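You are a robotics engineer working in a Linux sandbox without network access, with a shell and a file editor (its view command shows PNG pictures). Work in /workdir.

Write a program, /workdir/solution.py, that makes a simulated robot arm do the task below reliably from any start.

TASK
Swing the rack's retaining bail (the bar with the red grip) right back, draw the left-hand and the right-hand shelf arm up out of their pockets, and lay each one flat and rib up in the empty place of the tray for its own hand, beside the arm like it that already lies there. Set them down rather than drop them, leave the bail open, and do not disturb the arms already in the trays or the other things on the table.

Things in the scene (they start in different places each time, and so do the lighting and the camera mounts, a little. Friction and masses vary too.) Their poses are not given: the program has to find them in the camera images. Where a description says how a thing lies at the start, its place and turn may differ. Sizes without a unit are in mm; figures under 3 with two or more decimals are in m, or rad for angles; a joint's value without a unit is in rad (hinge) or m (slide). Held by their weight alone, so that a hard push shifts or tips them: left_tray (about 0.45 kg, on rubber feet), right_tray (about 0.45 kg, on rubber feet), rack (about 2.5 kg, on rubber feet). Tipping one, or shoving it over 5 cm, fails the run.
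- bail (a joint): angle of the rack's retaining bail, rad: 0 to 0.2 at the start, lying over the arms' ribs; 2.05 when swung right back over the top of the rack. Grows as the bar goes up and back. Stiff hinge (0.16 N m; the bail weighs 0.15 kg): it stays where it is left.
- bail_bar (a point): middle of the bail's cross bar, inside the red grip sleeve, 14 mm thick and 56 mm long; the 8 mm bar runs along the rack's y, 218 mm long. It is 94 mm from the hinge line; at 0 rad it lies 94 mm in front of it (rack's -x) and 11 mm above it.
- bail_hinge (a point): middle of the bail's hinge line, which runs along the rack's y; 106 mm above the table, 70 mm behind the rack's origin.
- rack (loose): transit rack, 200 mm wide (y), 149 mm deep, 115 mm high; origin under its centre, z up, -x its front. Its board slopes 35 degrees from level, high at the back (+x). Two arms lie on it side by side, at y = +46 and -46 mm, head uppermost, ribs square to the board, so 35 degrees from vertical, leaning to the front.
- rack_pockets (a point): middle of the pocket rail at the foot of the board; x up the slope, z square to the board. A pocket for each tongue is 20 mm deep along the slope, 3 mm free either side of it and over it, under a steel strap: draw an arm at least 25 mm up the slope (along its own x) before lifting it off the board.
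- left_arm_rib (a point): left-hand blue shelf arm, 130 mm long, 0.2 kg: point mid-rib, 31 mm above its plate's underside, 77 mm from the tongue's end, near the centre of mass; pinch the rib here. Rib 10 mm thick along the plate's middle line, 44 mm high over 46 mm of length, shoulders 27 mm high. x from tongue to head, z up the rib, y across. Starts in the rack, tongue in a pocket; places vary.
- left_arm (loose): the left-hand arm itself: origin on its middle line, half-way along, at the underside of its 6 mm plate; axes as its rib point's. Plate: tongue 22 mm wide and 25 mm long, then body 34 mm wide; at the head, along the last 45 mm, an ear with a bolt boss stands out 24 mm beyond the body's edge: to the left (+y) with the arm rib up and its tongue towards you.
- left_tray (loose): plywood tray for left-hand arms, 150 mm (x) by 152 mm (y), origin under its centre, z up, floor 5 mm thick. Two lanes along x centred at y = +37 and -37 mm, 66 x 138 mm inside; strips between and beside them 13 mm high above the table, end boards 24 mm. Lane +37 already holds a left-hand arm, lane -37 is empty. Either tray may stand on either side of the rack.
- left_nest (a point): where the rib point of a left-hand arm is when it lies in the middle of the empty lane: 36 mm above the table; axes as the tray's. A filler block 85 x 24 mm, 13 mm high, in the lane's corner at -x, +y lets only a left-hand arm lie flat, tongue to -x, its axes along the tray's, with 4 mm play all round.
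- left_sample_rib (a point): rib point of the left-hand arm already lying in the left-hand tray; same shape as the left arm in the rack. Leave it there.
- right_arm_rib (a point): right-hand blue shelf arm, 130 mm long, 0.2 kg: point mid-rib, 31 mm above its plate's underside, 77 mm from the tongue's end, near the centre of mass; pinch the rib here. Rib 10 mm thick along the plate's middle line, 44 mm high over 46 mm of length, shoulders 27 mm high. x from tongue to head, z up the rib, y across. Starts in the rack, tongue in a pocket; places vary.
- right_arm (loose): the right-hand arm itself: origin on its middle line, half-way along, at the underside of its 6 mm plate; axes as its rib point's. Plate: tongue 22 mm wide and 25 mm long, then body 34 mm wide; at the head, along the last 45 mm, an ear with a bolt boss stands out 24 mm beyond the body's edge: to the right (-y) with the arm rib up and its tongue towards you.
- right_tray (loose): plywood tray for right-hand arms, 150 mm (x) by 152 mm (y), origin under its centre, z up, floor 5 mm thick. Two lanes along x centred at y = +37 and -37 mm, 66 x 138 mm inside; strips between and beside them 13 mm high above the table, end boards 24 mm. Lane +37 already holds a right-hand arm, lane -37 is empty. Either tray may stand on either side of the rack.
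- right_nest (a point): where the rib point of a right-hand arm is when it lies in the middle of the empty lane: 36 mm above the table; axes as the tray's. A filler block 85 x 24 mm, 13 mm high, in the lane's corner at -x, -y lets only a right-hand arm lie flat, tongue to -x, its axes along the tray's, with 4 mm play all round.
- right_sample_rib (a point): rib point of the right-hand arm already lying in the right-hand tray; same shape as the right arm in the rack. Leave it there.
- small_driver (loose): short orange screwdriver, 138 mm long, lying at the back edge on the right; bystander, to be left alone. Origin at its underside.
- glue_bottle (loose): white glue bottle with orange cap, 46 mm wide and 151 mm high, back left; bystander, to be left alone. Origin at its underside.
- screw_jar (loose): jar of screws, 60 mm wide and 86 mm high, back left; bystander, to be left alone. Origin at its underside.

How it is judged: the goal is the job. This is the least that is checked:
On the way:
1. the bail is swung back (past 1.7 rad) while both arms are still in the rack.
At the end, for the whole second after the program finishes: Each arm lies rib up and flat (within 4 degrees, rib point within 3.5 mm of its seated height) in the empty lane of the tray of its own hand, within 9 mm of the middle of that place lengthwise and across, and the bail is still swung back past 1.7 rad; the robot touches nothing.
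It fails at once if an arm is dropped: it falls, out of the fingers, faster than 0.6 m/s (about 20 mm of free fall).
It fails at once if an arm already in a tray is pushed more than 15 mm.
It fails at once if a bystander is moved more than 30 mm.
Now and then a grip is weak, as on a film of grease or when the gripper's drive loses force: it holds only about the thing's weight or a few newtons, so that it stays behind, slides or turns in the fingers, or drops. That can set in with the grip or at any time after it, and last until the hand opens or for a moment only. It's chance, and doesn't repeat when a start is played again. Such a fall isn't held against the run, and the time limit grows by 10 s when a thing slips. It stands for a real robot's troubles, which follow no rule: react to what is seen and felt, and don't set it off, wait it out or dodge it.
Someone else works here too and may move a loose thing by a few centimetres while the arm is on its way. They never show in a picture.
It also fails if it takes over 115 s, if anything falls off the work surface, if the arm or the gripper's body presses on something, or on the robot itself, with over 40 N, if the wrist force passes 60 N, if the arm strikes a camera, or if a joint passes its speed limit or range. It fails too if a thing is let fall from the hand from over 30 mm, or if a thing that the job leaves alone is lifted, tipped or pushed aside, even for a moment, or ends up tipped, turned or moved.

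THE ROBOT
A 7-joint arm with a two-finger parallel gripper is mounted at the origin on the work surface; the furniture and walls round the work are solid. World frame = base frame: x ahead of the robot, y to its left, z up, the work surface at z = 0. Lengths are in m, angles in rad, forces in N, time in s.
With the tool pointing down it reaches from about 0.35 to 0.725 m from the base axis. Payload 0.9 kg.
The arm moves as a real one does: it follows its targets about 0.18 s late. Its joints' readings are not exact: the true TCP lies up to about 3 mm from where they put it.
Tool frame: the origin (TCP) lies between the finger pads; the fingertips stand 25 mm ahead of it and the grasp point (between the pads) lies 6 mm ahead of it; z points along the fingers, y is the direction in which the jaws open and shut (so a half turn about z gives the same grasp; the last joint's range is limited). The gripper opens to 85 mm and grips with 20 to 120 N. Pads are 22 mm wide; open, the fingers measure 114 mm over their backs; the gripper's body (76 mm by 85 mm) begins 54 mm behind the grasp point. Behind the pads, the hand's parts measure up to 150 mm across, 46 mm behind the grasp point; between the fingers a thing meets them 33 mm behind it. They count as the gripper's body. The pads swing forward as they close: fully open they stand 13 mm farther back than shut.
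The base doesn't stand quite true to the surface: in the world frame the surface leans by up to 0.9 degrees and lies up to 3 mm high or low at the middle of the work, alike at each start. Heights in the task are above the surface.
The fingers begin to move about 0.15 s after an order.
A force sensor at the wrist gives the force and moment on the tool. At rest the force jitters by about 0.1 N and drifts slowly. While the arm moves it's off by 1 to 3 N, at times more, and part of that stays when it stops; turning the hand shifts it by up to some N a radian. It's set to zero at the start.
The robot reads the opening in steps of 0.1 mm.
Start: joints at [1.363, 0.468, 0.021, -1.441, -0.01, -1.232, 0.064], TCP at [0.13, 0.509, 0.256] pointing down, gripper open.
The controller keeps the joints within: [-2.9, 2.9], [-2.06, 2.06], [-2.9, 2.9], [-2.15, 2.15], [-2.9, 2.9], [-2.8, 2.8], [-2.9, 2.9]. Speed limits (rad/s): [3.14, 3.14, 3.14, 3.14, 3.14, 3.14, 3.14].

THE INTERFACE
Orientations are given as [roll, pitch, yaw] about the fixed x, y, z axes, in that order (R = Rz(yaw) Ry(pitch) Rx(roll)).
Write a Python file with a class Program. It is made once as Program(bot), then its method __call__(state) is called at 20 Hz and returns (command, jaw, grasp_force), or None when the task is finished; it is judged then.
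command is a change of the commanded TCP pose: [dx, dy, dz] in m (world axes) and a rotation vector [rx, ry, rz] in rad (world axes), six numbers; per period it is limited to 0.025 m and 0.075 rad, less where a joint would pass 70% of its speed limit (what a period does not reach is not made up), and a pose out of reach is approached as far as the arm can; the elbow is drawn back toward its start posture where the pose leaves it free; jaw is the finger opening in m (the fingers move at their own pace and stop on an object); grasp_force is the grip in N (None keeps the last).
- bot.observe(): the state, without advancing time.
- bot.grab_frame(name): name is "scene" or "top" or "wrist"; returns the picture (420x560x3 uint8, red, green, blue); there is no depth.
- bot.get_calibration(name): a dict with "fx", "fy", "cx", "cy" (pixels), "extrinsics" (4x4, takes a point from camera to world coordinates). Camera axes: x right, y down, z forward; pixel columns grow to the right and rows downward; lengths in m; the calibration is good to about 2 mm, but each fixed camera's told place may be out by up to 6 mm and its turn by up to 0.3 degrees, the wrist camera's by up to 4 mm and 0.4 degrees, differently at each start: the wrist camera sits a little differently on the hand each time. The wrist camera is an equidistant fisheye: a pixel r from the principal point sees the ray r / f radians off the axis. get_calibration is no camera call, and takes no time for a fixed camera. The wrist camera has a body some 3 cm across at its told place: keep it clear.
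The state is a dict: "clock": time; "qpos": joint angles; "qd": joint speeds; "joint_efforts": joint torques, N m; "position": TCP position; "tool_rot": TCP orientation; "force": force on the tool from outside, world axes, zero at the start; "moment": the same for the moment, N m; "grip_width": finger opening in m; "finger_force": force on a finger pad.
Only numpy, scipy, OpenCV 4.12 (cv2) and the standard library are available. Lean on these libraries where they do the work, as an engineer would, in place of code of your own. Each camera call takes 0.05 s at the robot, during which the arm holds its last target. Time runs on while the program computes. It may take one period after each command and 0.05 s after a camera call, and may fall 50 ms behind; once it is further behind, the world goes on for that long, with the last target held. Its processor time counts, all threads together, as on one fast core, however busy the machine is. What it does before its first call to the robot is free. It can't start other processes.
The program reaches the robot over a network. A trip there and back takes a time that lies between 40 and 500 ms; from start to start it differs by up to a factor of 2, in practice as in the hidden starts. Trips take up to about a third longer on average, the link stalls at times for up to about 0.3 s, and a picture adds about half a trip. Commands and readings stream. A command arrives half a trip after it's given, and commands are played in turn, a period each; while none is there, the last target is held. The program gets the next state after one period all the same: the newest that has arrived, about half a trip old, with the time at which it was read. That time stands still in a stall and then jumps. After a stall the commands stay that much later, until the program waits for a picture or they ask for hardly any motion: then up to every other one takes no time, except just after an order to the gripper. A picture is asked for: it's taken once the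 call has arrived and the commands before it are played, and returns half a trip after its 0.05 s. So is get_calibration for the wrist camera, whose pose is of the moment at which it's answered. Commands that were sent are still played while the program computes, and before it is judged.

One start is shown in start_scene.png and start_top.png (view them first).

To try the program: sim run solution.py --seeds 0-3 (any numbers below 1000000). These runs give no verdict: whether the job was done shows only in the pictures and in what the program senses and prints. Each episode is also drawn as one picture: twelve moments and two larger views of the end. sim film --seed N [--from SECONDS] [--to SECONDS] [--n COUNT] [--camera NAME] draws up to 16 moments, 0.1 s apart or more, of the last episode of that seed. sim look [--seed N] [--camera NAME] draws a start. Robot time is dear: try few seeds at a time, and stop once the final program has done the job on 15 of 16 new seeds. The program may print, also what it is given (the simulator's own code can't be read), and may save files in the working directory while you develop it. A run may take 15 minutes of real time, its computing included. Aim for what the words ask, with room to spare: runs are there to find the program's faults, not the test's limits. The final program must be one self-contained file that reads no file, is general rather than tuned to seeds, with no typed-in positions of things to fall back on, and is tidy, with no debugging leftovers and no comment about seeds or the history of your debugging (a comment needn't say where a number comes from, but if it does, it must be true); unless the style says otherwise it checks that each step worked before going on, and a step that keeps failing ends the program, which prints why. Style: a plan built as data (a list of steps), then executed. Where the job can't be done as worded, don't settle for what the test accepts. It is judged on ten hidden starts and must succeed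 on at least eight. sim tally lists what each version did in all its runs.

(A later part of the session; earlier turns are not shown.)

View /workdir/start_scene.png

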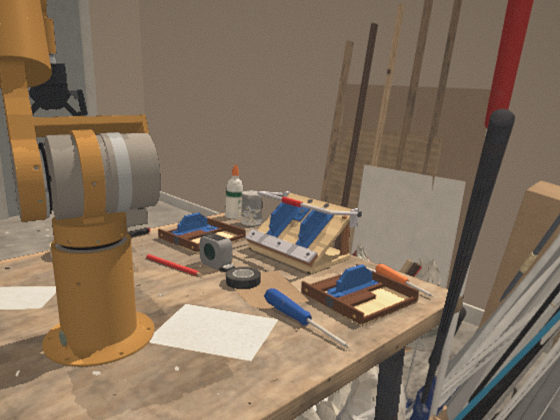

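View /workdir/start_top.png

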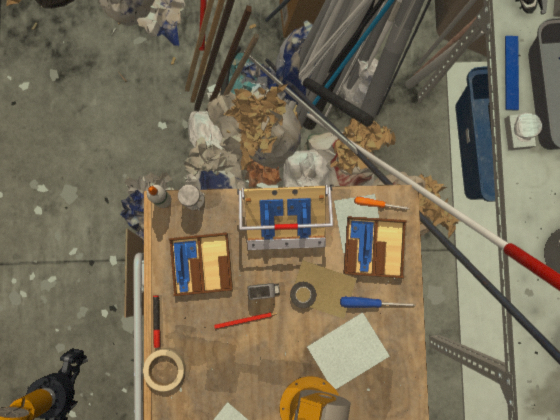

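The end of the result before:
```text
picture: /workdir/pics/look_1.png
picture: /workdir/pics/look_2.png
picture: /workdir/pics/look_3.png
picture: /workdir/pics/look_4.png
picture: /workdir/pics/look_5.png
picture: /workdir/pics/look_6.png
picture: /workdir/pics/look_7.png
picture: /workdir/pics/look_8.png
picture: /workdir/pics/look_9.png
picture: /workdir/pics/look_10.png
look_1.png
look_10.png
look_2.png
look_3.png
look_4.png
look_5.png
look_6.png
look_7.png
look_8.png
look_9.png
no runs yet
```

```bash
cd /workdir; python3 -c "
import cv2,numpy as np
ims=[cv2.imread(f'pics/look_{i}.png') for i in range(1,9)]
print([i.shape for i in ims])
c=[cv2.resize(i[150:350,120:450],None,fx=2.4,fy=2.4,interpolation=cv2.INTER_CUBIC) for i in ims]
cv2.imwrite('/tmp/a.png',np.vstack([np.hstack(c[i:i+2]) for i in range(0,8,2)]))
"
```

View /tmp/a.png

View /workdir/pics/look_9.png

View /workdir/pics/look_10.png

```text
[(420, 560, 3), (420, 560, 3), (420, 560, 3), (420, 560, 3), (420, 560, 3), (420, 560, 3), (420, 560, 3), (420, 560, 3)]
```

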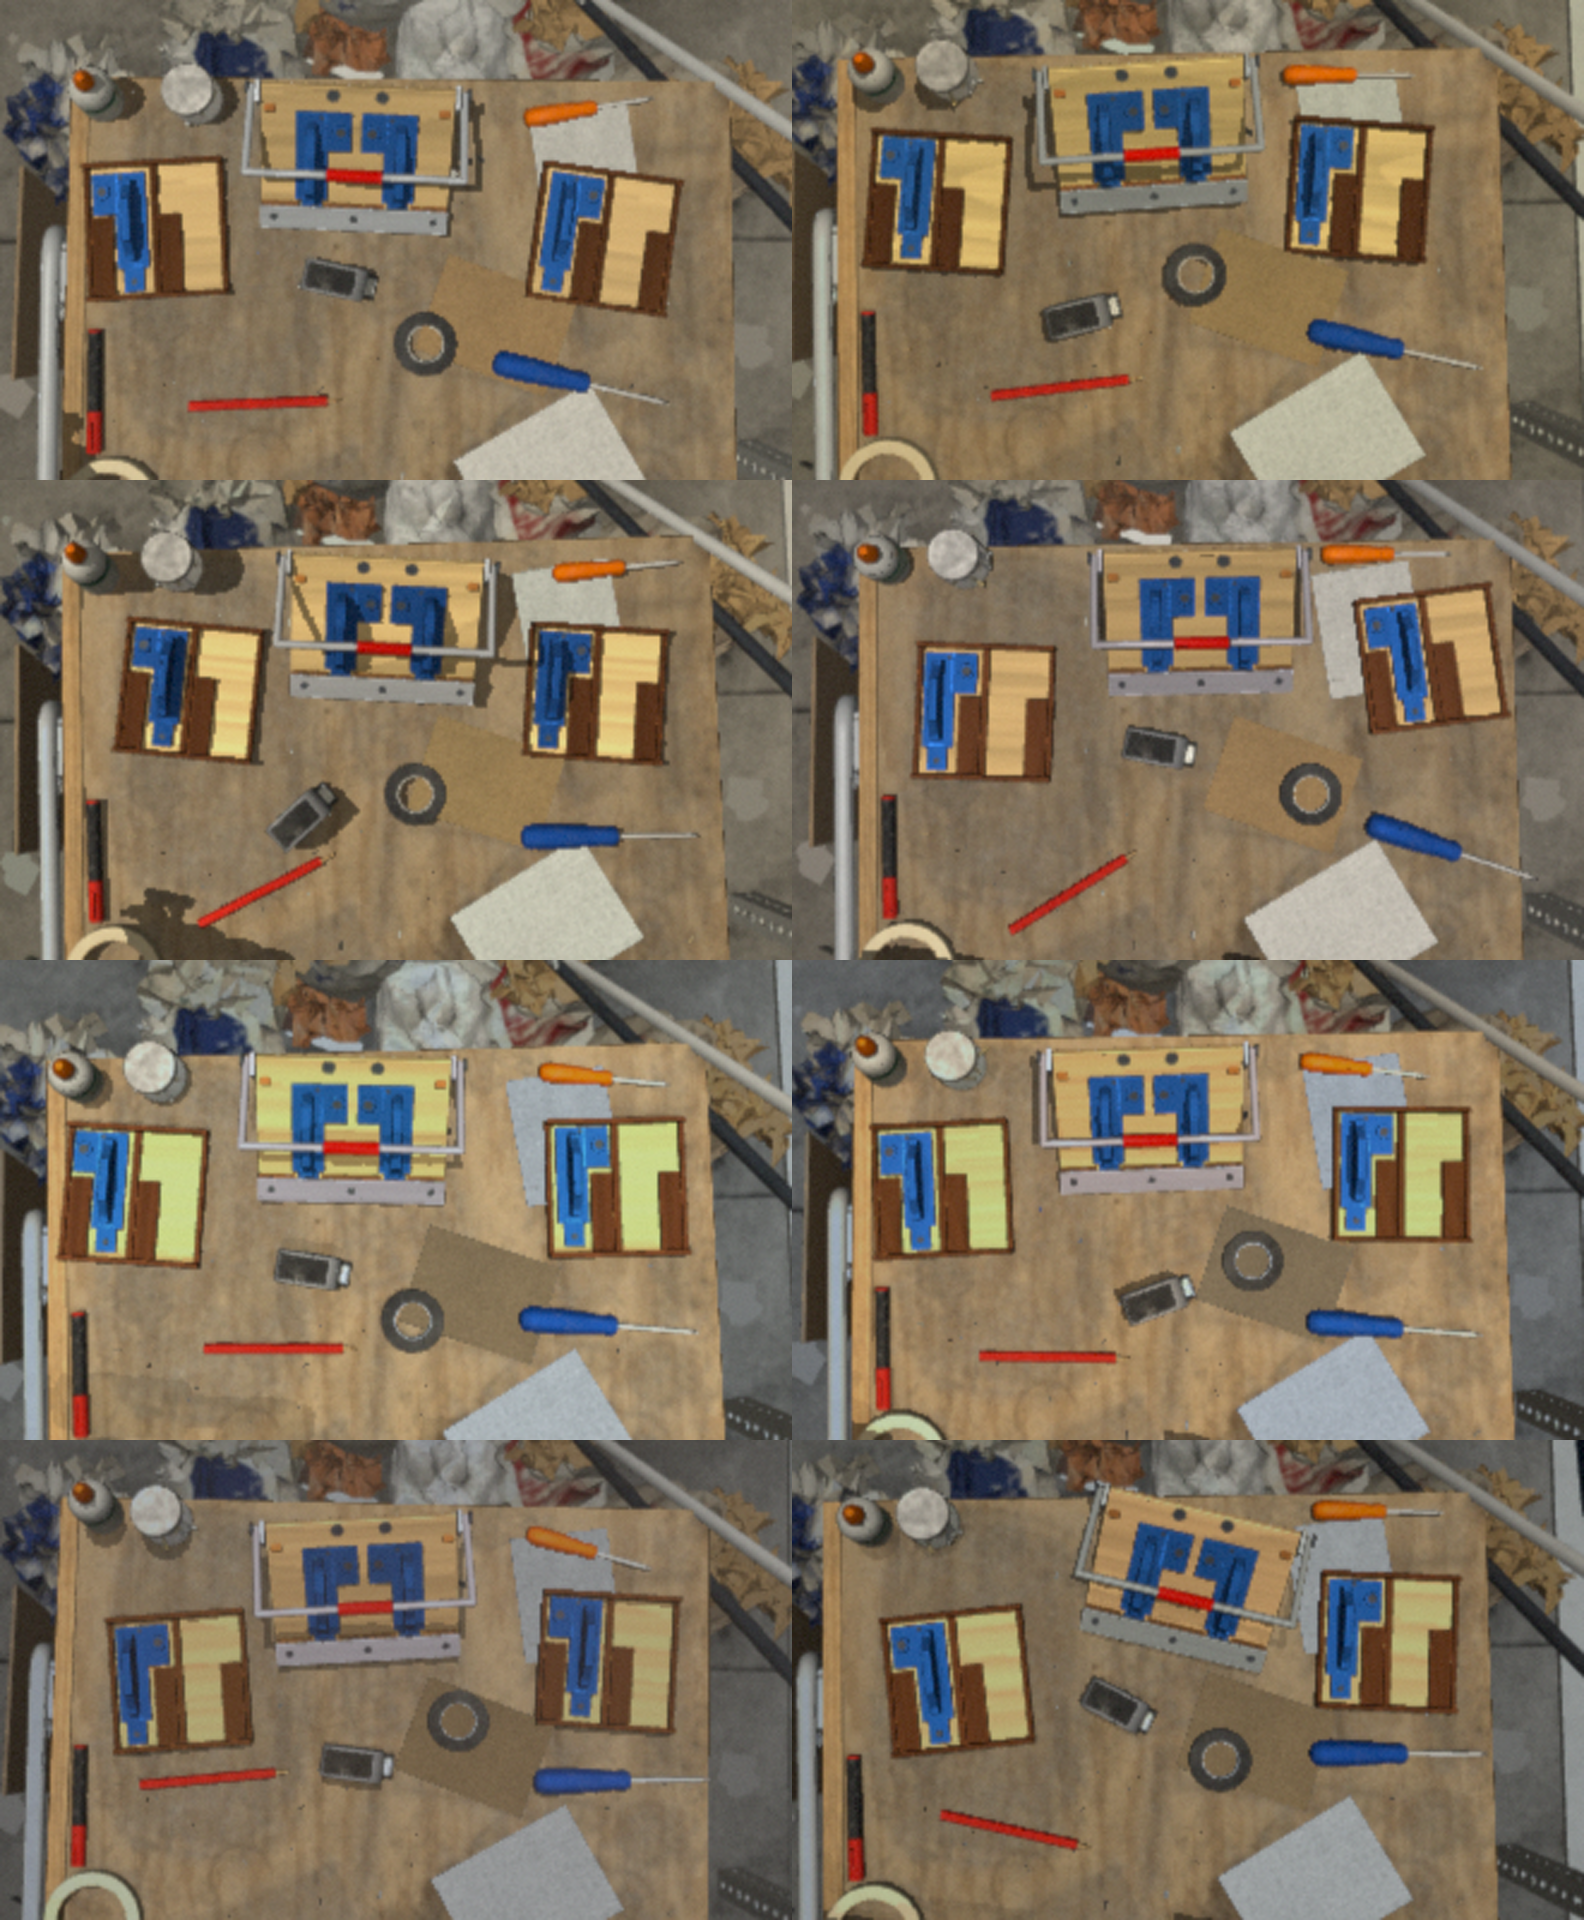

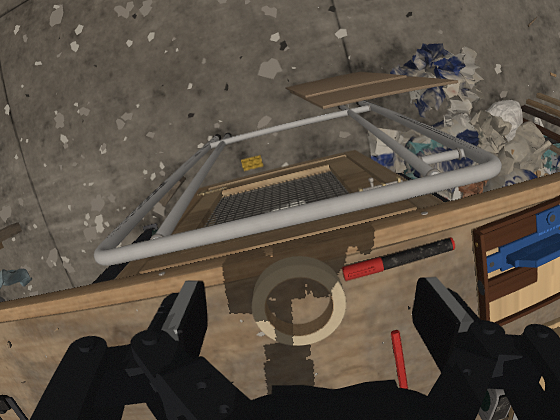

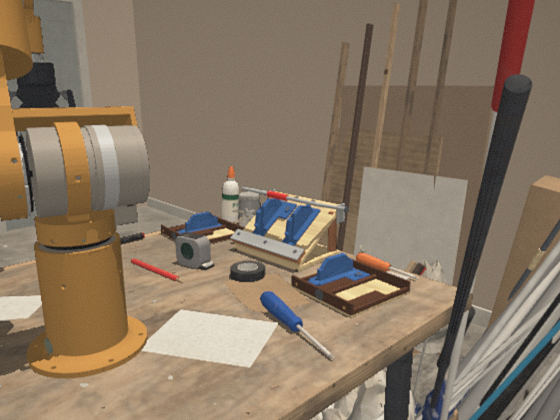

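```bash
mkdir -p /workdir/dev && cd /workdir && cat > dev/p0.py <<'E'
import numpy as np, pickle
np.set_printoptions(precision=4,suppress=True,linewidth=150)
class Program:
    def __init__(s,bot):
        s.bot=bot; s.n=0
        print(bot.observe())
        for c in ('top','scene','wrist'):
            print(c,bot.get_calibration(c), bot.observe()['clock'])
    def __call__(s,st):
        s.n+=1
        print(s.n,st['clock'],np.array(st['position']))
        if s.n==4:
            s.bot.grab_frame('top'); print('after',s.bot.observe()['clock'])
        if s.n>26: return None
        return [0,0,0.005 if 6<=s.n<12 else 0,0,0,0],0.085,40
E
sim run dev/p0.py --seeds 0; sim tally
```

```text
seed 0: ran (3.53 s)
  peaks (forces smoothed over 0.04 s; joint_speed as a share of its limit): {'wrist_N': 0.59, 'joint_speed': 0.08}
  printed:
    {'clock': 0.0, 'qpos': array([ 1.3634,  0.469 ,  0.0206, -1.4421, -0.0097, -1.232 ,  0.0644]), 'qd': array([-0.001 , -0.0004, -0.001 , -0.0005,  0.0003,  0.002 ,  0.0002]), 'joint_efforts': array([ -0.0055, -27.3171,  -0.8631,   8.2574,  -0.4793,   0.0073,   0.0265]), 'position': array([0.1296, 0.5084, 0.2557]), 'tool_rot': array([-3.1415,  0.0015,  1.3211]), 'force': array([0., 0., 0.]), 'moment': array([-0.0038, -0.0025, -0.0058]), 'finger_force': 0.0, 'grip_width': 0.08541}
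    top {'fx': 537.3640876869696, 'fy': 537.3640876869696, 'cx': 273.46748548505207, 'cy': 218.3584932359074, 'extrinsics': array([[ 0.0027, -0.9966,  0.0819,  0.3609],
           [-0.9999, -0.0036, -0.0115,  0.1156],
           [ 0.0117, -0.0819, -0.9966,  1.4147],
           [ 0.    ,  0.    ,  0.    ,  1.    ]])} 0.0
    scene {'fx': 475.0543761643098, 'fy': 475.0543761643098, 'cx': 283.2839784271131, 'cy': 207.9054036545194, 'extrinsics': array([[ 0.7216, -0.1912,  0.6654, -0.2355],
           [-0.6919, -0.1659,  0.7027, -0.6497],
           [-0.0239, -0.9674, -0.252 ,  0.3626],
           [ 0.    ,  0.    ,  0.    ,  1.    ]])} 0.0
    wrist {'fx': 370.04928576346276, 'fy': 370.04928576346276, 'cx': 279.0644957146606, 'cy': 213.58550036022493, 'extrinsics': array([[ 0.969 , -0.2371, -0.0697,  0.136 ],
           [-0.2471, -0.9291, -0.2751,  0.5798],
           [ 0.0005,  0.2838, -0.9589,  0.3733],
           [ 0.    ,  0.    ,  0.    ,  1.    ]])} 0.1583
    1 0.1583 [0.1296 0.5084 0.2557]
    2 0.2 [0.1296 0.5084 0.2557]
    3 0.25 [0.1296 0.5084 0.2557]
    4 0.2667 [0.1296 0.5084 0.2557]
    after 0.8
    5 0.8333 [0.1296 0.5084 0.256 ]
    6 0.8833 [0.1296 0.5084 0.256 ]
    7 0.9583 [0.1296 0.5084 0.256 ]
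    8 1.0083 [0.1296 0.5084 0.256 ]
    9 1.0583 [0.1296 0.5084 0.256 ]
    10 1.1083 [0.1296 0.5084 0.256 ]
    11 1.1333 [0.1296 0.5084 0.256 ]
    12 1.1667 [0.1296 0.5084 0.256 ]
    13 1.2167 [0.1296 0.5084 0.256 ]
    14 1.25 [0.1296 0.5084 0.256 ]
    15 1.3 [0.1296 0.5081 0.2566]
    16 1.4167 [0.1296 0.5077 0.2635]
    17 1.45 [0.1295 0.508  0.2665]
    18 1.5 [0.1293 0.5083 0.2713]
    19 1.5583 [0.1291 0.5087 0.2769]
    20 1.6083 [0.1292 0.5091 0.2807]
    21 1.65 [0.1293 0.5092 0.2829]
    22 1.6833 [0.1294 0.5091 0.284 ]
    23 1.7333 [0.1295 0.5089 0.2849]
    24 1.7667 [0.1295 0.5088 0.2852]
    25 1.8167 [0.1296 0.5087 0.2855]
    26 1.8917 [0.1296 0.5086 0.2857]
    27 1.9417 [0.1297 0.5086 0.2859]
seed 0 drawn, picture: /workdir/pics/film_1_0.png
1 run
version 1, dev/p0.py: 1 runs, on seeds 0; peak wrist force 1 N, highest fall 0 mm, largest shift of a thing to be left alone 0 mm
The program as it stands hasn't run.
```

```bash
cd /workdir && python3 -c "
import numpy as np
E=np.array([[ 0.0027, -0.9966,  0.0819,  0.3609],[-0.9999, -0.0036, -0.0115,  0.1156],[ 0.0117, -0.0819, -0.9966,  1.4147]])
def bp(u,v,z):
    u=120+u/2.4;v=150+v/2.4
    d=E[:,:3]@[(u-273.5)/537.4,(v-218.4)/537.4,1]; return E[:,3]+d*(z-E[2,3])/d[2]
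print('bar',bp(355,177,.12)); print('trayL',bp(157,228,.013));print('trayR',bp(604,238,.013)); print('strap',bp(353,219,.035)); print('tape',bp(338,278,.05));print('bottle',bp(85,78,.15),'jar',bp(190,90,.086))
"
```

```text
bar [0.45428427 0.11411086 0.12      ]
trayL [0.40581854 0.32840815 0.013     ]
trayR [ 0.39644489 -0.1570622   0.013     ]
strap [0.41537611 0.11599443 0.035     ]
tape [0.35257127 0.1315699  0.05      ]
bottle [0.54911308 0.38089732 0.15      ] jar [0.54656871 0.28546537 0.086     ]
```

```bash
cd /workdir && cat > dev/probe.py <<'E'
import numpy as np, pickle
from scipy.spatial.transform import Rotation as Ro
np.set_printoptions(precision=4,suppress=True,linewidth=150)
def tool(yaw,tilt): return Ro.from_euler('xyz',[np.pi,-np.radians(tilt),np.radians(yaw)])
class Program:
    def __init__(s,bot):
        s.bot=bot; st=bot.observe(); s.p=np.array(st['position']); s.R=Ro.from_euler('xyz',st['tool_rot']); s.jaw=.085
        s.log=[]; s.shots=[]; s.g=s.run()
    def __call__(s,st):
        s.st=st; s.log.append((st,s.p.copy(),s.R.as_matrix()))
        c=next(s.g,None)
        if c is None:
            pickle.dump((s.log,s.shots),open('/workdir/dev/probe1.pkl','wb')); return None
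        return c,s.jaw,40
    def move(s,p,R,v=.3,w=.9):
        p=np.array(p); d=p-s.p; r=(R*s.R.inv()).as_rotvec()
        n=int(max(np.linalg.norm(d)/v,np.linalg.norm(r)/w,.3)*1.5*20)
        u=np.linspace(0,1,n+1); u=np.diff(3*u*u-2*u**3)
        for k in u:
            s.p=s.p+k*d; s.R=Ro.from_rotvec(k*r)*s.R
            yield np.r_[k*d,k*r]
    def wait(s,t):
        for _ in range(int(t*20)): yield np.zeros(6)
    def shot(s,c):
        im=s.bot.grab_frame(c); t=s.bot.observe(); cal=s.bot.get_calibration(c); st=s.bot.observe()
        s.shots.append(dict(cam=c,im=im,cal=cal,st=st,st0=t)); print(c,t['clock'],st['clock'],st['position'],s.p,st['qpos'],st['force'])
    def run(s):
        s.shot('top'); s.shot('scene')
        for p,y,t,j in [((.38,.33,.19),0,0,.085),((.39,.30,.10),0,0,.04),((.40,.16,.21),0,0,.04),((.42,.113,.19),0,20,.04),((.41,.113,.16),0,35,.02),((.41,.06,.16),0,45,.01),((.38,-.15,.19),0,0,0.),((.40,-.19,.10),-8,-15,.03)]:
            s.jaw=j
            yield from s.move(p,tool(y,t)); yield from s.wait(.5); s.shot('wrist')
            if t==35: s.shot('scene')
E
sim run dev/probe.py --seeds 0
python3 -c "
import pickle,cv2,numpy as np
log,sh=pickle.load(open('dev/probe1.pkl','rb'))
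w=[cv2.resize(s['im'][...,::-1],None,fx=1.7,fy=1.7,interpolation=cv2.INTER_CUBIC) for s in sh if s['cam']=='wrist']
cv2.imwrite('/tmp/a.png',np.vstack([np.hstack(w[i:i+2]) for i in (0,2)]))
cv2.imwrite('/tmp/b.png',np.vstack([np.hstack(w[i:i+2]) for i in (4,6)]))
"
```

View /tmp/a.png

View /tmp/b.png

```text
seed 0: ran (19.92 s)
  peaks (forces smoothed over 0.04 s; joint_speed as a share of its limit): {'wrist_N': 1.24, 'joint_speed': 0.62}
  printed:
    top 0.3083 0.3083 [0.1296 0.5084 0.2557] [0.1296 0.5084 0.2557] [ 1.3634  0.469   0.0206 -1.4421 -0.0097 -1.232   0.0644] [ 0.0346 -0.0283 -0.0332]
    scene 0.8 0.8 [0.1296 0.5084 0.256 ] [0.1296 0.5084 0.2557] [ 1.3634  0.4684  0.0206 -1.4421 -0.0097 -1.232   0.0644] [-0.0897  0.0294  0.0672]
    wrist 4.0333 4.4083 [0.3801 0.3304 0.1906] [0.38 0.33 0.19] [ 0.9103  0.5368 -0.2066 -1.5705  0.1204 -1.0457  0.6722] [ 1.3345 -1.3278 -0.0445]
    wrist 5.925 6.2083 [0.3901 0.3003 0.1005] [0.39 0.3  0.1 ] [ 0.816   0.6298 -0.1491 -1.7173  0.1207 -0.8025  0.6117] [ 1.35   -1.5055 -0.0266]
    wrist 8.0583 8.3917 [0.4005 0.1605 0.2108] [0.4  0.16 0.21] [ 0.5767  0.3589 -0.1674 -1.7792  0.0685 -1.007   0.3835] [ 1.4057 -1.5231 -0.0199]
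    wrist 9.9083 10.175 [0.4201 0.1134 0.1906] [0.42  0.113 0.19 ] [ 0.6872  0.2815 -0.318  -2.0771 -0.1001 -0.4738  0.4773] [ 1.2912 -1.6201  0.6326]
    wrist 11.5833 11.8833 [0.4109 0.1148 0.1663] [0.41  0.113 0.16 ] [ 1.0724  0.452  -0.7428 -2.1457  0.4842 -0.1899  0.0004] [ 1.1216 -1.5529  0.7839]
    scene 12.35 12.35 [0.4109 0.1148 0.1663] [0.41  0.113 0.16 ] [ 1.0725  0.4522 -0.7429 -2.1457  0.4845 -0.1899  0.0003] [ 1.2956 -1.5122  0.7938]
    wrist 13.725 14.0333 [0.4059 0.087  0.1625] [0.41 0.06 0.16] [ 1.0971  0.5456 -0.9817 -2.1466  1.32   -0.285  -0.8994] [ 0.9922 -1.4276  1.0164]
    wrist 16.2417 16.6083 [ 0.3759 -0.123   0.1925] [ 0.38 -0.15  0.19] [ 0.2704  0.6501 -0.7672 -1.6475  0.3792 -1.2215 -0.5926] [ 1.3283 -1.4383 -0.479 ]
    wrist 18.1667 18.4917 [ 0.3959 -0.163   0.1025] [ 0.4  -0.19  0.1 ] [-0.0219  0.8734 -0.4628 -1.4785  0.2404 -1.323  -0.3838] [ 1.1662 -1.7531 -0.6635]
seed 0 drawn, picture: /workdir/pics/film_2_0.png
1 run
```

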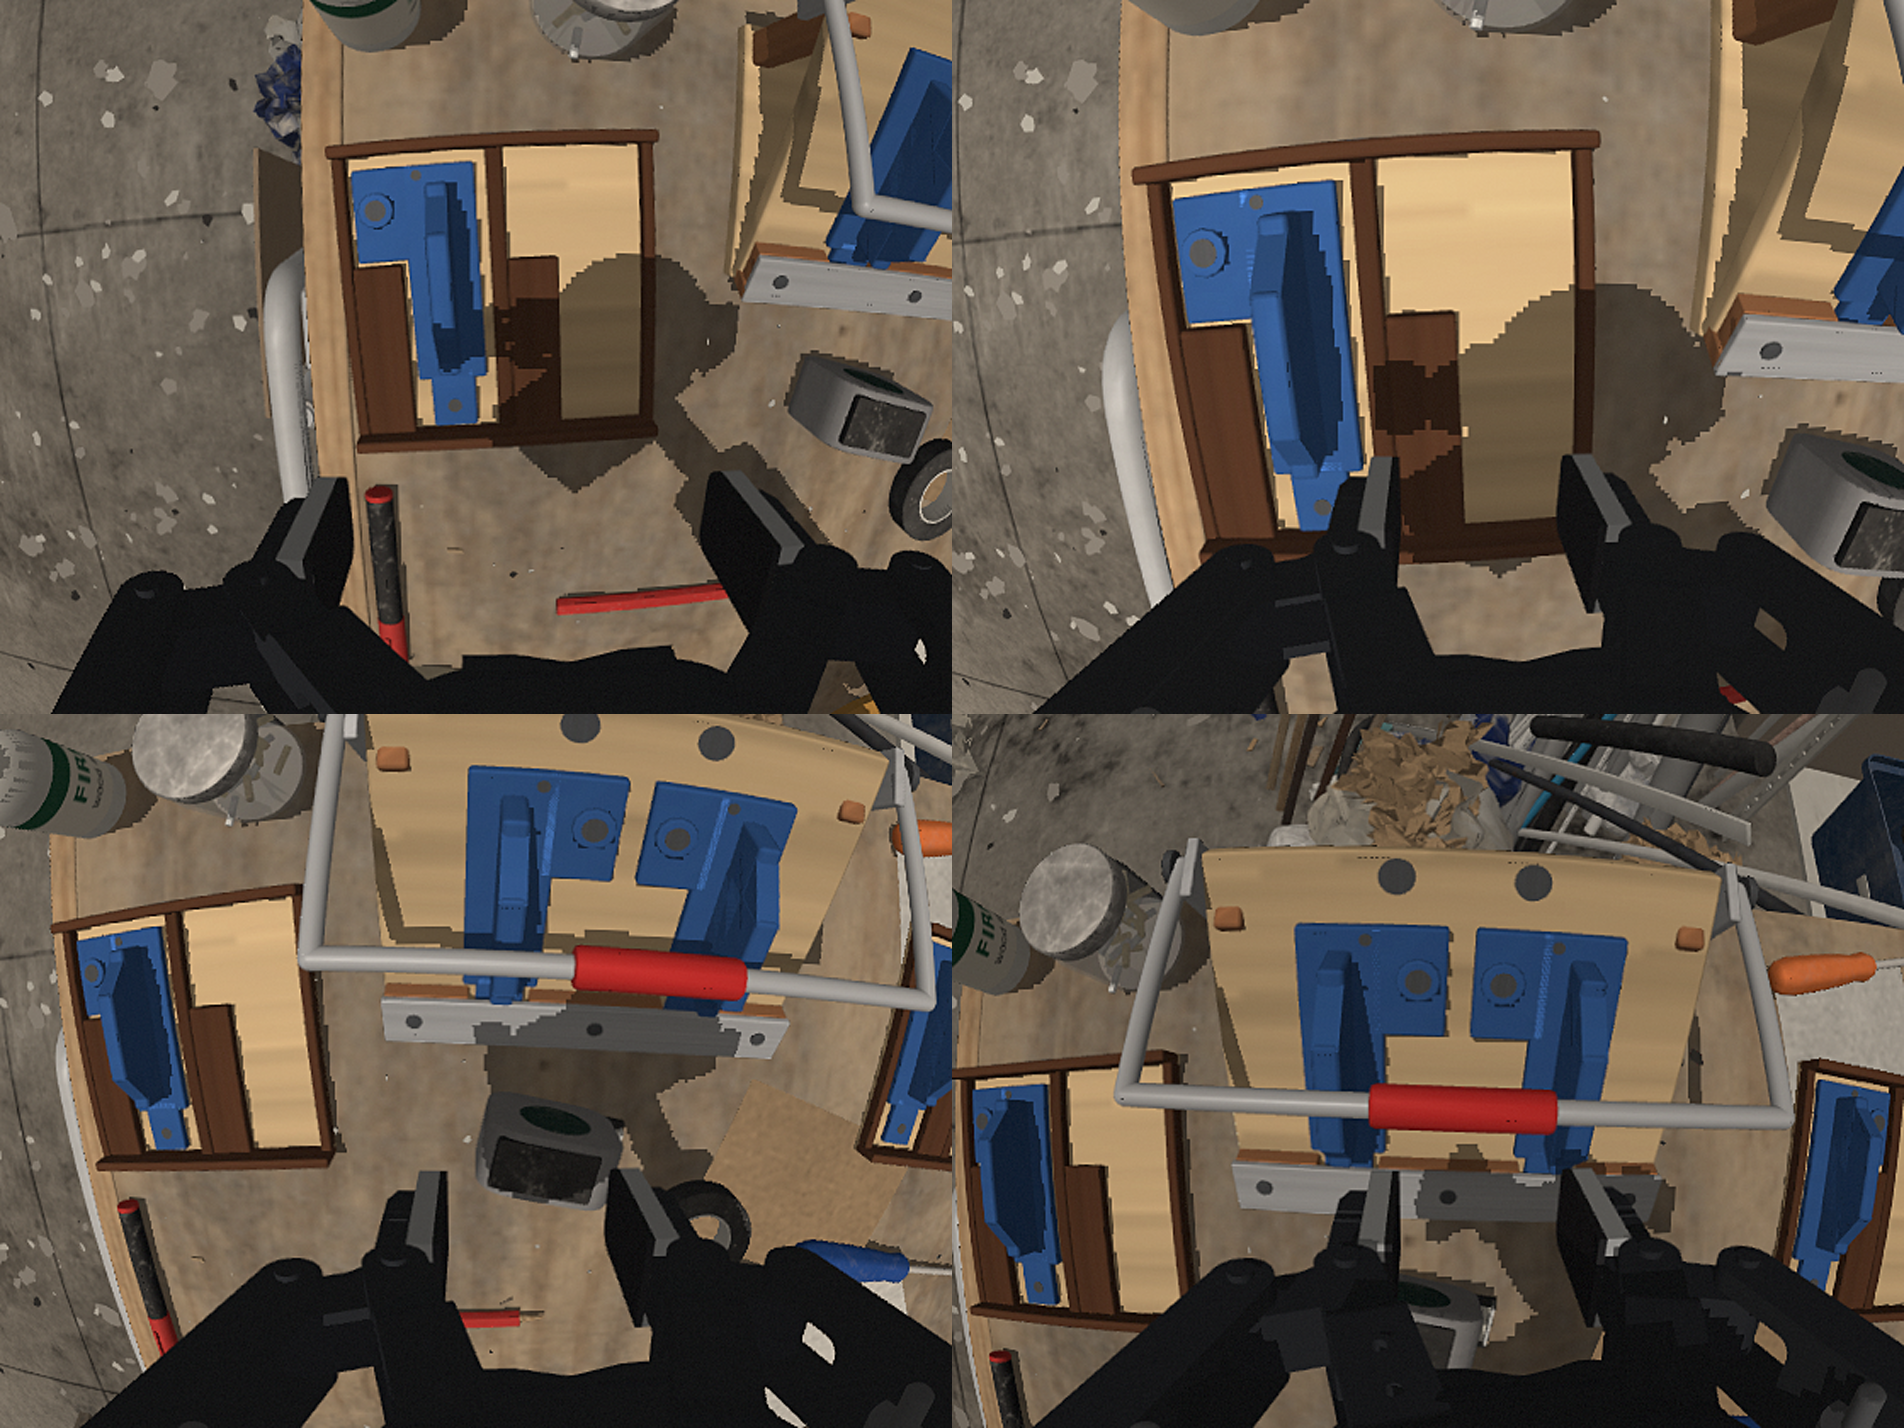

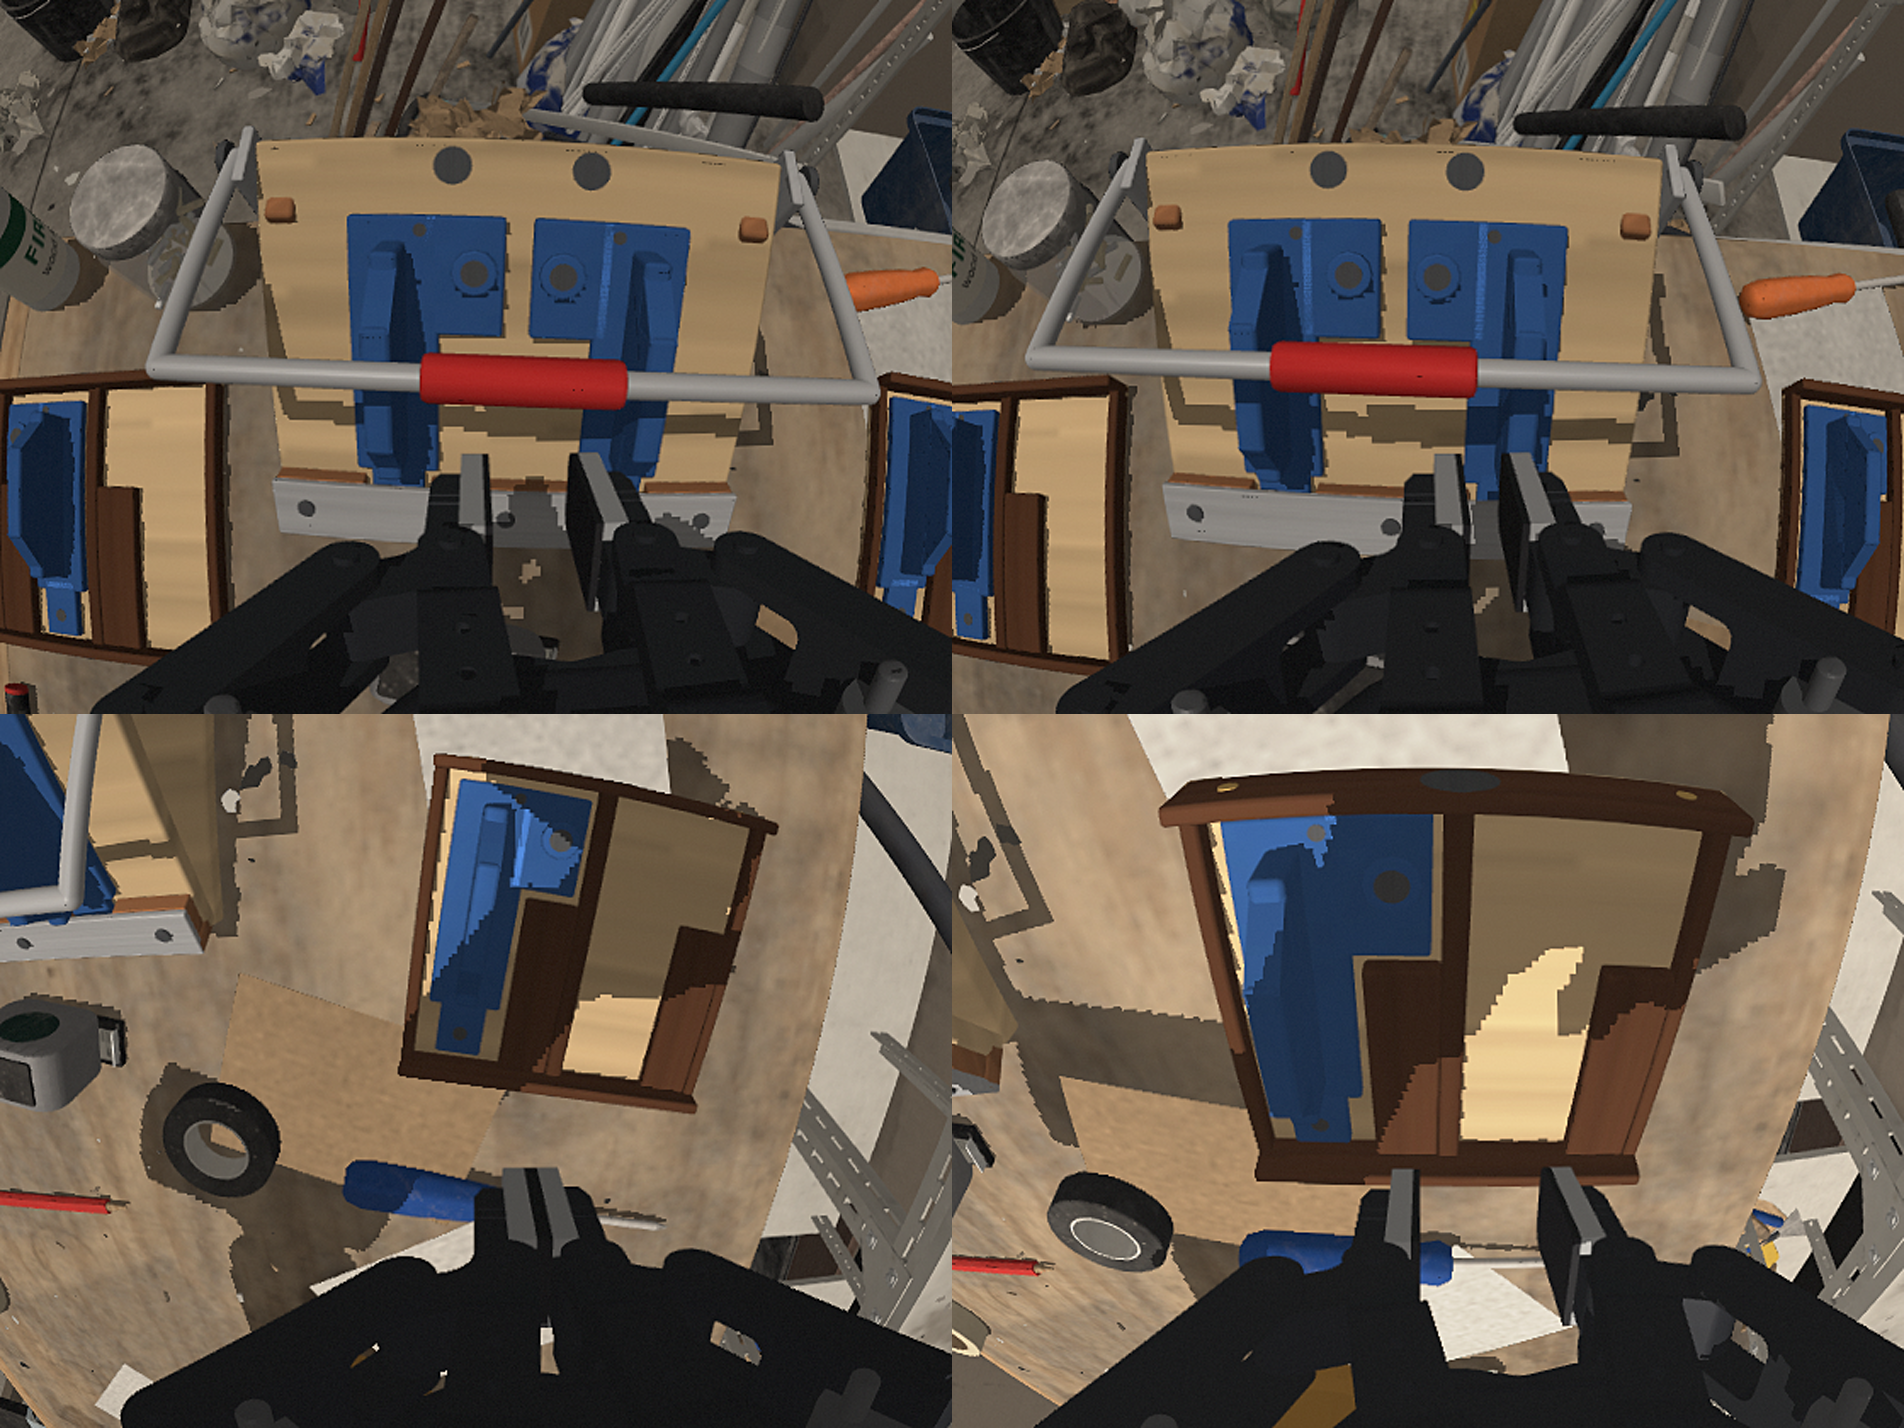

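```bash
cd /workdir && cat > dev/kin.py <<'E'
import pickle,numpy as np
from scipy.spatial.transform import Rotation as Ro
from scipy.optimize import least_squares
np.set_printoptions(precision=4,suppress=True,linewidth=150)
log,sh=pickle.load(open('dev/probe1.pkl','rb'))
Q=np.array([l[0]['qpos'] for l in log]);P=np.array([l[0]['position'] for l in log]);R=Ro.from_euler('xyz',[l[0]['tool_rot'] for l in log])
import itertools
def chain(Q,sg):
    Rs=[];M=Ro.identity(len(Q))
    for i,a in enumerate('zyzyzyz'):
        M=M*Ro.from_euler(a,sg[i]*Q[:,i]);Rs.append(M)
    return Rs
best=[]
for sg in itertools.product([1,-1],repeat=7):
    D=chain(Q,sg)[-1].inv()*R
    best.append(((D*D.mean().inv()).magnitude().std(),sg,D.mean().as_matrix()))
best.sort(key=lambda b:b[0]);print(best[0],best[1][:2])
Rs=chain(Q,best[0][1])
A=np.concatenate([np.tile(np.eye(3),(len(Q),1,1))[:,:,2:]]+[Rs[i].as_matrix()[:,:,[0,2]] for i in (0,2,4,6)],2).reshape(-1,9)
A=np.delete(A,2,1)
x=np.linalg.lstsq(A,P.ravel(),rcond=None)[0];print(x,np.abs(A@x-P.ravel()).max())
for s in sh:
    if s['cam']=='wrist':
        T=np.eye(4);T[:3,:3]=Ro.from_euler('xyz',s['st']['tool_rot']).as_matrix();T[:3,3]=s['st']['position']
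        X=np.linalg.inv(T)@s['cal']['extrinsics'];print(X[:3,3],Ro.from_matrix(X[:3,:3]).as_euler('xyz',degrees=True),s['st']['grip_width'])
for l in log[::3]: print(round(l[0]['clock'],2),l[0]['position']-l[1],l[0]['force'],l[0]['moment'],l[0]['grip_width'],l[0]['finger_force'])
E
python3 dev/kin.py
```

```text
(np.float64(1.5064018236150044e-16), (1, 1, 1, -1, 1, -1, 1), array([[-1.    , -0.0005,  0.    ],
       [ 0.0005, -1.    , -0.    ],
       [ 0.    ,  0.    ,  1.    ]])) (np.float64(0.15480457148066978), (1, 1, 1, 1, 1, 1, 1))
[ 0.3382  0.0441 -0.0402  0.2564  0.0037  0.3657 -0.0414  0.1927] 0.043644199845599474
[ 0.0706 -0.0115 -0.1177] [-16.401    0.0319  89.9978] 0.084942
[ 0.0706 -0.0115 -0.1177] [-16.4014   0.0324  89.9975] 0.040014
[ 0.0706 -0.0115 -0.1177] [-16.4011   0.0323  89.9974] 0.040014
[ 0.0706 -0.0115 -0.1177] [-16.4012   0.0322  89.9971] 0.040014
[ 0.0706 -0.0115 -0.1177] [-16.401    0.0324  89.9971] 0.020007
[ 0.0706 -0.0115 -0.1177] [-16.4013   0.0325  89.9973] 0.009944999999999999
[ 0.0706 -0.0115 -0.1177] [-16.401    0.0322  89.9974] 0.0
[ 0.0706 -0.0115 -0.1177] [-16.4012   0.0325  89.9971] 0.029952
0.0 [0. 0. 0.] [0. 0. 0.] [-0.0038 -0.0025 -0.0058] 0.08541 0.0
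0.96 [-0.0033  0.0024  0.0012] [-0.0709  0.0155  0.0813] [ 0.0121 -0.0023 -0.0083] 0.08541 0.0
1.11 [-0.0127  0.009   0.0037] [ 0.0392 -0.0063 -0.0631] [ 0.0126 -0.0041  0.0055] 0.08541 0.0
1.22 [-0.0271  0.0193  0.0075] [-0.0146  0.0143 -0.0636] [ 0.0017  0.0082 -0.0079] 0.08541 0.0
1.42 [-0.0419  0.0302  0.0118] [-0.6798  0.3903 -0.6653] [0.0199 0.0169 0.0073] 0.084942 0.0
1.56 [-0.0536  0.0386  0.0148] [-0.8452  0.707   0.2961] [ 0.0117  0.0182 -0.0024] 0.084942 0.0
1.68 [-0.0655  0.0472  0.0179] [-0.3325  0.0974 -0.3048] [-0.0006  0.0127 -0.0112] 0.084942 0.0
1.82 [-0.0747  0.0539  0.0203] [-0.2038  0.443  -0.758 ] [ 0.019   0.0127 -0.0005] 0.084942 0.0
1.97 [-0.0794  0.0573  0.0216] [ 1.4171 -1.0169 -0.286 ] [ 0.003  -0.0135 -0.0071] 0.084942 0.0
2.16 [-0.0743  0.0538  0.0213] [-0.3327 -0.0291 -0.6279] [ 0.007  -0.0211 -0.0112] 0.084942 0.0
2.27 [-0.0795  0.0577  0.0242] [0.6796 0.4544 0.9632] [ 0.0012 -0.019   0.0022] 0.084942 0.0
2.44 [-0.0708  0.0514  0.0223] [ 0.973   0.5916 -1.1533] [-0.0181 -0.0302 -0.0189] 0.084942 0.0
2.62 [-0.0635  0.046   0.0199] [ 0.7891 -0.9663 -0.1743] [-0.0244 -0.0384  0.009 ] 0.084942 0.0
2.71 [-0.0645  0.0469  0.0193] [ 0.7673  0.2252 -1.0677] [-0.0276 -0.0383 -0.0179] 0.084942 0.0
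2.89 [-0.0472  0.0325  0.0132] [ 1.3826 -2.3648  0.7068] [-0.0394 -0.0625 -0.0189] 0.084942 0.0
3.03 [-0.0314  0.0206  0.0085] [ 1.8725 -2.2021  1.5324] [-0.055  -0.0587 -0.0135] 0.084942 0.0
3.2 [-0.0145  0.0099  0.0043] [ 1.1985 -2.0357 -0.1372] [-0.0647 -0.0732 -0.0186] 0.084942 0.0
3.36 [-0.0041  0.0025  0.0019] [ 1.495  -2.2739 -0.4557] [-0.0513 -0.0581 -0.0011] 0.084942 0.0
3.47 [-0.001   0.0002  0.0012] [ 1.2618 -1.6538 -0.0144] [-0.0571 -0.0574 -0.0047] 0.084942 0.0
4.55 [-0.0025  0.0081  0.0239] [ 1.3432 -1.341  -0.0526] [-0.0648 -0.0364 -0.0226] 0.084942 0.0
4.72 [-0.0073  0.0225  0.0673] [ 1.2934 -1.3621 -0.0375] [-0.0508 -0.0459 -0.0326] 0.084942 0.0
4.86 [-0.0087  0.0294  0.0875] [ 1.6341 -1.6281  0.9086] [-0.0413 -0.0354 -0.0162] 0.081549 0.0
5.0 [-0.0055  0.0224  0.0682] [ 2.5973 -2.2037  0.4569] [-0.0553 -0.0507 -0.0211] 0.062244 0.0
5.16 [-0.0024  0.0123  0.0385] [ 0.0301 -2.3766 -1.7782] [-0.0553 -0.0268 -0.0205] 0.040365 0.0
5.29 [-0.0004  0.0038  0.0148] [ 1.97  -2.615 -1.403] [-0.0757 -0.052  -0.0269] 0.040014 0.0
6.31 [-0.0003  0.0057 -0.0037] [ 1.3349 -1.5085 -0.0876] [-0.0535 -0.0482 -0.0106] 0.040014 0.0
6.45 [-0.002   0.0295 -0.0225] [ 1.3774 -1.4431  0.0112] [-0.0471 -0.0518 -0.0147] 0.040014 0.0
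6.61 [-0.0045  0.0641 -0.0497] [ 1.3806 -1.3481 -0.0506] [-0.0526 -0.0477 -0.0288] 0.040014 0.0
6.72 [-0.0069  0.0981 -0.078 ] [ 1.6967 -1.2748 -0.2165] [-0.0135 -0.0365 -0.0159] 0.040014 0.0
6.91 [-0.0082  0.1065 -0.0833] [ 0.3523 -0.3172  0.502 ] [ 0.     -0.0461 -0.0133] 0.040014 0.0
7.06 [-0.0062  0.0883 -0.0678] [ 0.9139 -1.6336  0.5921] [-0.0295 -0.0427  0.004 ] 0.040014 0.0
7.22 [-0.0029  0.0517 -0.0388] [ 0.9381 -0.6922 -0.1537] [-0.0758 -0.0551 -0.0161] 0.040014 0.0
7.34 [-0.0009  0.0265 -0.0189] [ 3.0961 -2.5059  0.7596] [-0.1008 -0.0532 -0.0421] 0.040014 0.0
7.49 [-0.0004  0.0074 -0.005 ] [ 1.3116 -1.8202  1.0971] [-0.0877 -0.0714  0.0024] 0.040014 0.0
8.5 [-0.0013  0.0046  0.0026] [ 1.5283 -1.3874 -0.0688] [-0.0523 -0.0566 -0.0102] 0.040014 0.0
8.65 [-0.0082  0.0207  0.0094] [ 1.4811 -1.7755 -0.2302] [-0.0577 -0.0606 -0.0231] 0.040014 0.0
8.8 [-0.0166  0.0382  0.0168] [ 1.3526 -1.3143 -0.0169] [-0.0586 -0.0309 -0.0184] 0.040014 0.0
8.95 [-0.0168  0.0417  0.0173] [ 0.0406 -2.0248 -0.4214] [-0.0261 -0.0165 -0.0174] 0.040014 0.0
9.1 [-0.011   0.0286  0.0118] [ 0.6592 -1.7129  0.4386] [-0.03    0.0455 -0.009 ] 0.040014 0.0
9.23 [-0.0054  0.0137  0.0056] [ 1.098  -1.4718 -0.1714] [-0.0678  0.1382 -0.0362] 0.040014 0.0
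9.4 [-0.0024  0.0024  0.0009] [ 0.4911 -1.8866  1.0137] [-0.0533  0.1775 -0.041 ] 0.040014 0.0
10.29 [0.0014 0.0003 0.0043] [ 1.2499 -1.7225  0.6143] [-0.0372  0.1775 -0.039 ] 0.040014 0.0
10.44 [0.0059 0.0003 0.0181] [ 1.2305 -1.5359  0.7058] [-0.0451  0.1857 -0.0399] 0.040014 0.0
10.57 [0.0099 0.0004 0.0296] [ 1.277  -1.8094  0.9017] [-0.0682  0.1796 -0.0337] 0.040014 0.0
10.72 [0.0103 0.0016 0.0285] [ 2.4873 -1.9575  1.7848] [-0.054   0.1307 -0.0384] 0.027963 0.0
10.88 [0.0035 0.0023 0.0158] [ 1.1152 -2.006   0.919 ] [-0.0507  0.2551 -0.0432] 0.020007 0.0
11.03 [0.0006 0.0028 0.0088] [ 1.2757 -2.042   0.7198] [-0.0645  0.2889 -0.0414] 0.020007 0.0
12.4 [0.0009 0.0036 0.0063] [ 1.1914 -1.4581  0.9098] [-0.0432  0.2816 -0.0461] 0.020007 0.0
12.54 [0.0009 0.0239 0.0063] [ 1.2326 -1.5325  0.804 ] [-0.043   0.2949 -0.047 ] 0.020007 0.0
12.67 [0.0009 0.0481 0.0062] [ 1.0841 -1.5204  0.8644] [-0.0382  0.2686 -0.027 ] 0.020007 0.0
12.84 [0.0004 0.051  0.0059] [ 0.7727 -1.0736  1.1397] [-0.0268  0.2684 -0.0357] 0.01053 0.0
12.99 [-0.0006  0.041   0.0051] [ 1.3746 -2.3004  1.1111] [-0.038   0.2912 -0.0463] 0.009944999999999999 0.0
13.1 [-0.0037  0.0332  0.003 ] [ 1.3618 -0.9753  0.5912] [-0.0466  0.323  -0.0383] 0.009944999999999999 0.0
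13.29 [-0.0042  0.0259  0.0023] [ 1.1982 -1.6826  0.6412] [-0.0553  0.2933 -0.0646] 0.009944999999999999 0.0
14.17 [-0.003   0.0347  0.0014] [ 1.0289 -1.3961  1.0014] [-0.0439  0.3252 -0.0492] 0.009944999999999999 0.0
14.34 [-0.0001  0.0554 -0.0015] [ 1.0086 -1.5014  0.9964] [-0.0199  0.3126 -0.0387] 0.009944999999999999 0.0
14.49 [ 0.0021  0.0836 -0.0066] [ 0.9209 -1.0362  0.9423] [-0.0223  0.3239 -0.0391] 0.005265 0.0
14.6 [ 0.0055  0.1135 -0.0112] [ 0.9396 -0.5825  0.7808] [-0.014   0.3067 -0.0241] 0.0 0.0
14.78 [ 0.0086  0.1281 -0.0132] [ 1.2014 -0.9403  1.9389] [-0.025   0.2548 -0.0395] 0.0 0.0
14.93 [ 0.0106  0.137  -0.0144] [ 0.9734 -1.6035  0.2083] [-0.022   0.2004 -0.024 ] 0.0 0.0
15.07 [ 0.011   0.1374 -0.0145] [ 0.9686 -0.1658  1.3752] [-0.0115  0.1319 -0.0232] 0.0 0.0
15.22 [ 0.0084  0.1157 -0.0108] [ 1.8098 -0.6948  0.1055] [-0.0709  0.0417 -0.0235] 0.0 0.0
15.39 [ 0.0032  0.0822 -0.0061] [ 2.2527 -3.2232  0.7966] [-0.0647 -0.0611 -0.0324] 0.0 0.0
15.53 [-0.0008  0.0569 -0.0024] [ 0.9304 -1.928  -0.238 ] [-0.0962 -0.1186 -0.0024] 0.0 0.0
15.65 [-0.0036  0.0398  0.0001] [ 2.4316 -3.2283 -0.5996] [-0.1036 -0.1558 -0.0079] 0.0 0.0
15.84 [-0.0058  0.0292  0.0001] [ 1.4635 -1.3929 -0.6205] [-0.0677 -0.1704  0.0073] 0.0 0.0
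16.77 [-0.0084  0.0356  0.0219] [ 1.1931 -1.5145 -0.4065] [-0.073  -0.1859  0.0187] 0.0 0.0
16.9 [-0.0171  0.0529  0.0608] [ 1.3505 -1.3716 -0.3416] [-0.0647 -0.1836 -0.0049] 0.0 0.0
17.02 [-0.0237  0.0654  0.0894] [ 1.1032 -1.1444  0.516 ] [-0.0477 -0.1798 -0.0014] 0.0 0.0
17.15 [-0.0223  0.0622  0.0826] [ 0.4595 -0.0488  1.9476] [-0.0264 -0.1431  0.0023] 0.013338 0.0
17.35 [-0.0138  0.0466  0.0477] [ 0.7506 -1.7091 -1.1542] [-0.0816 -0.2575  0.0118] 0.029952 0.0
17.48 [-0.0082  0.0356  0.023 ] [ 3.0077 -0.9363 -2.6566] [-0.1148 -0.3493  0.0065] 0.029952 0.0
```

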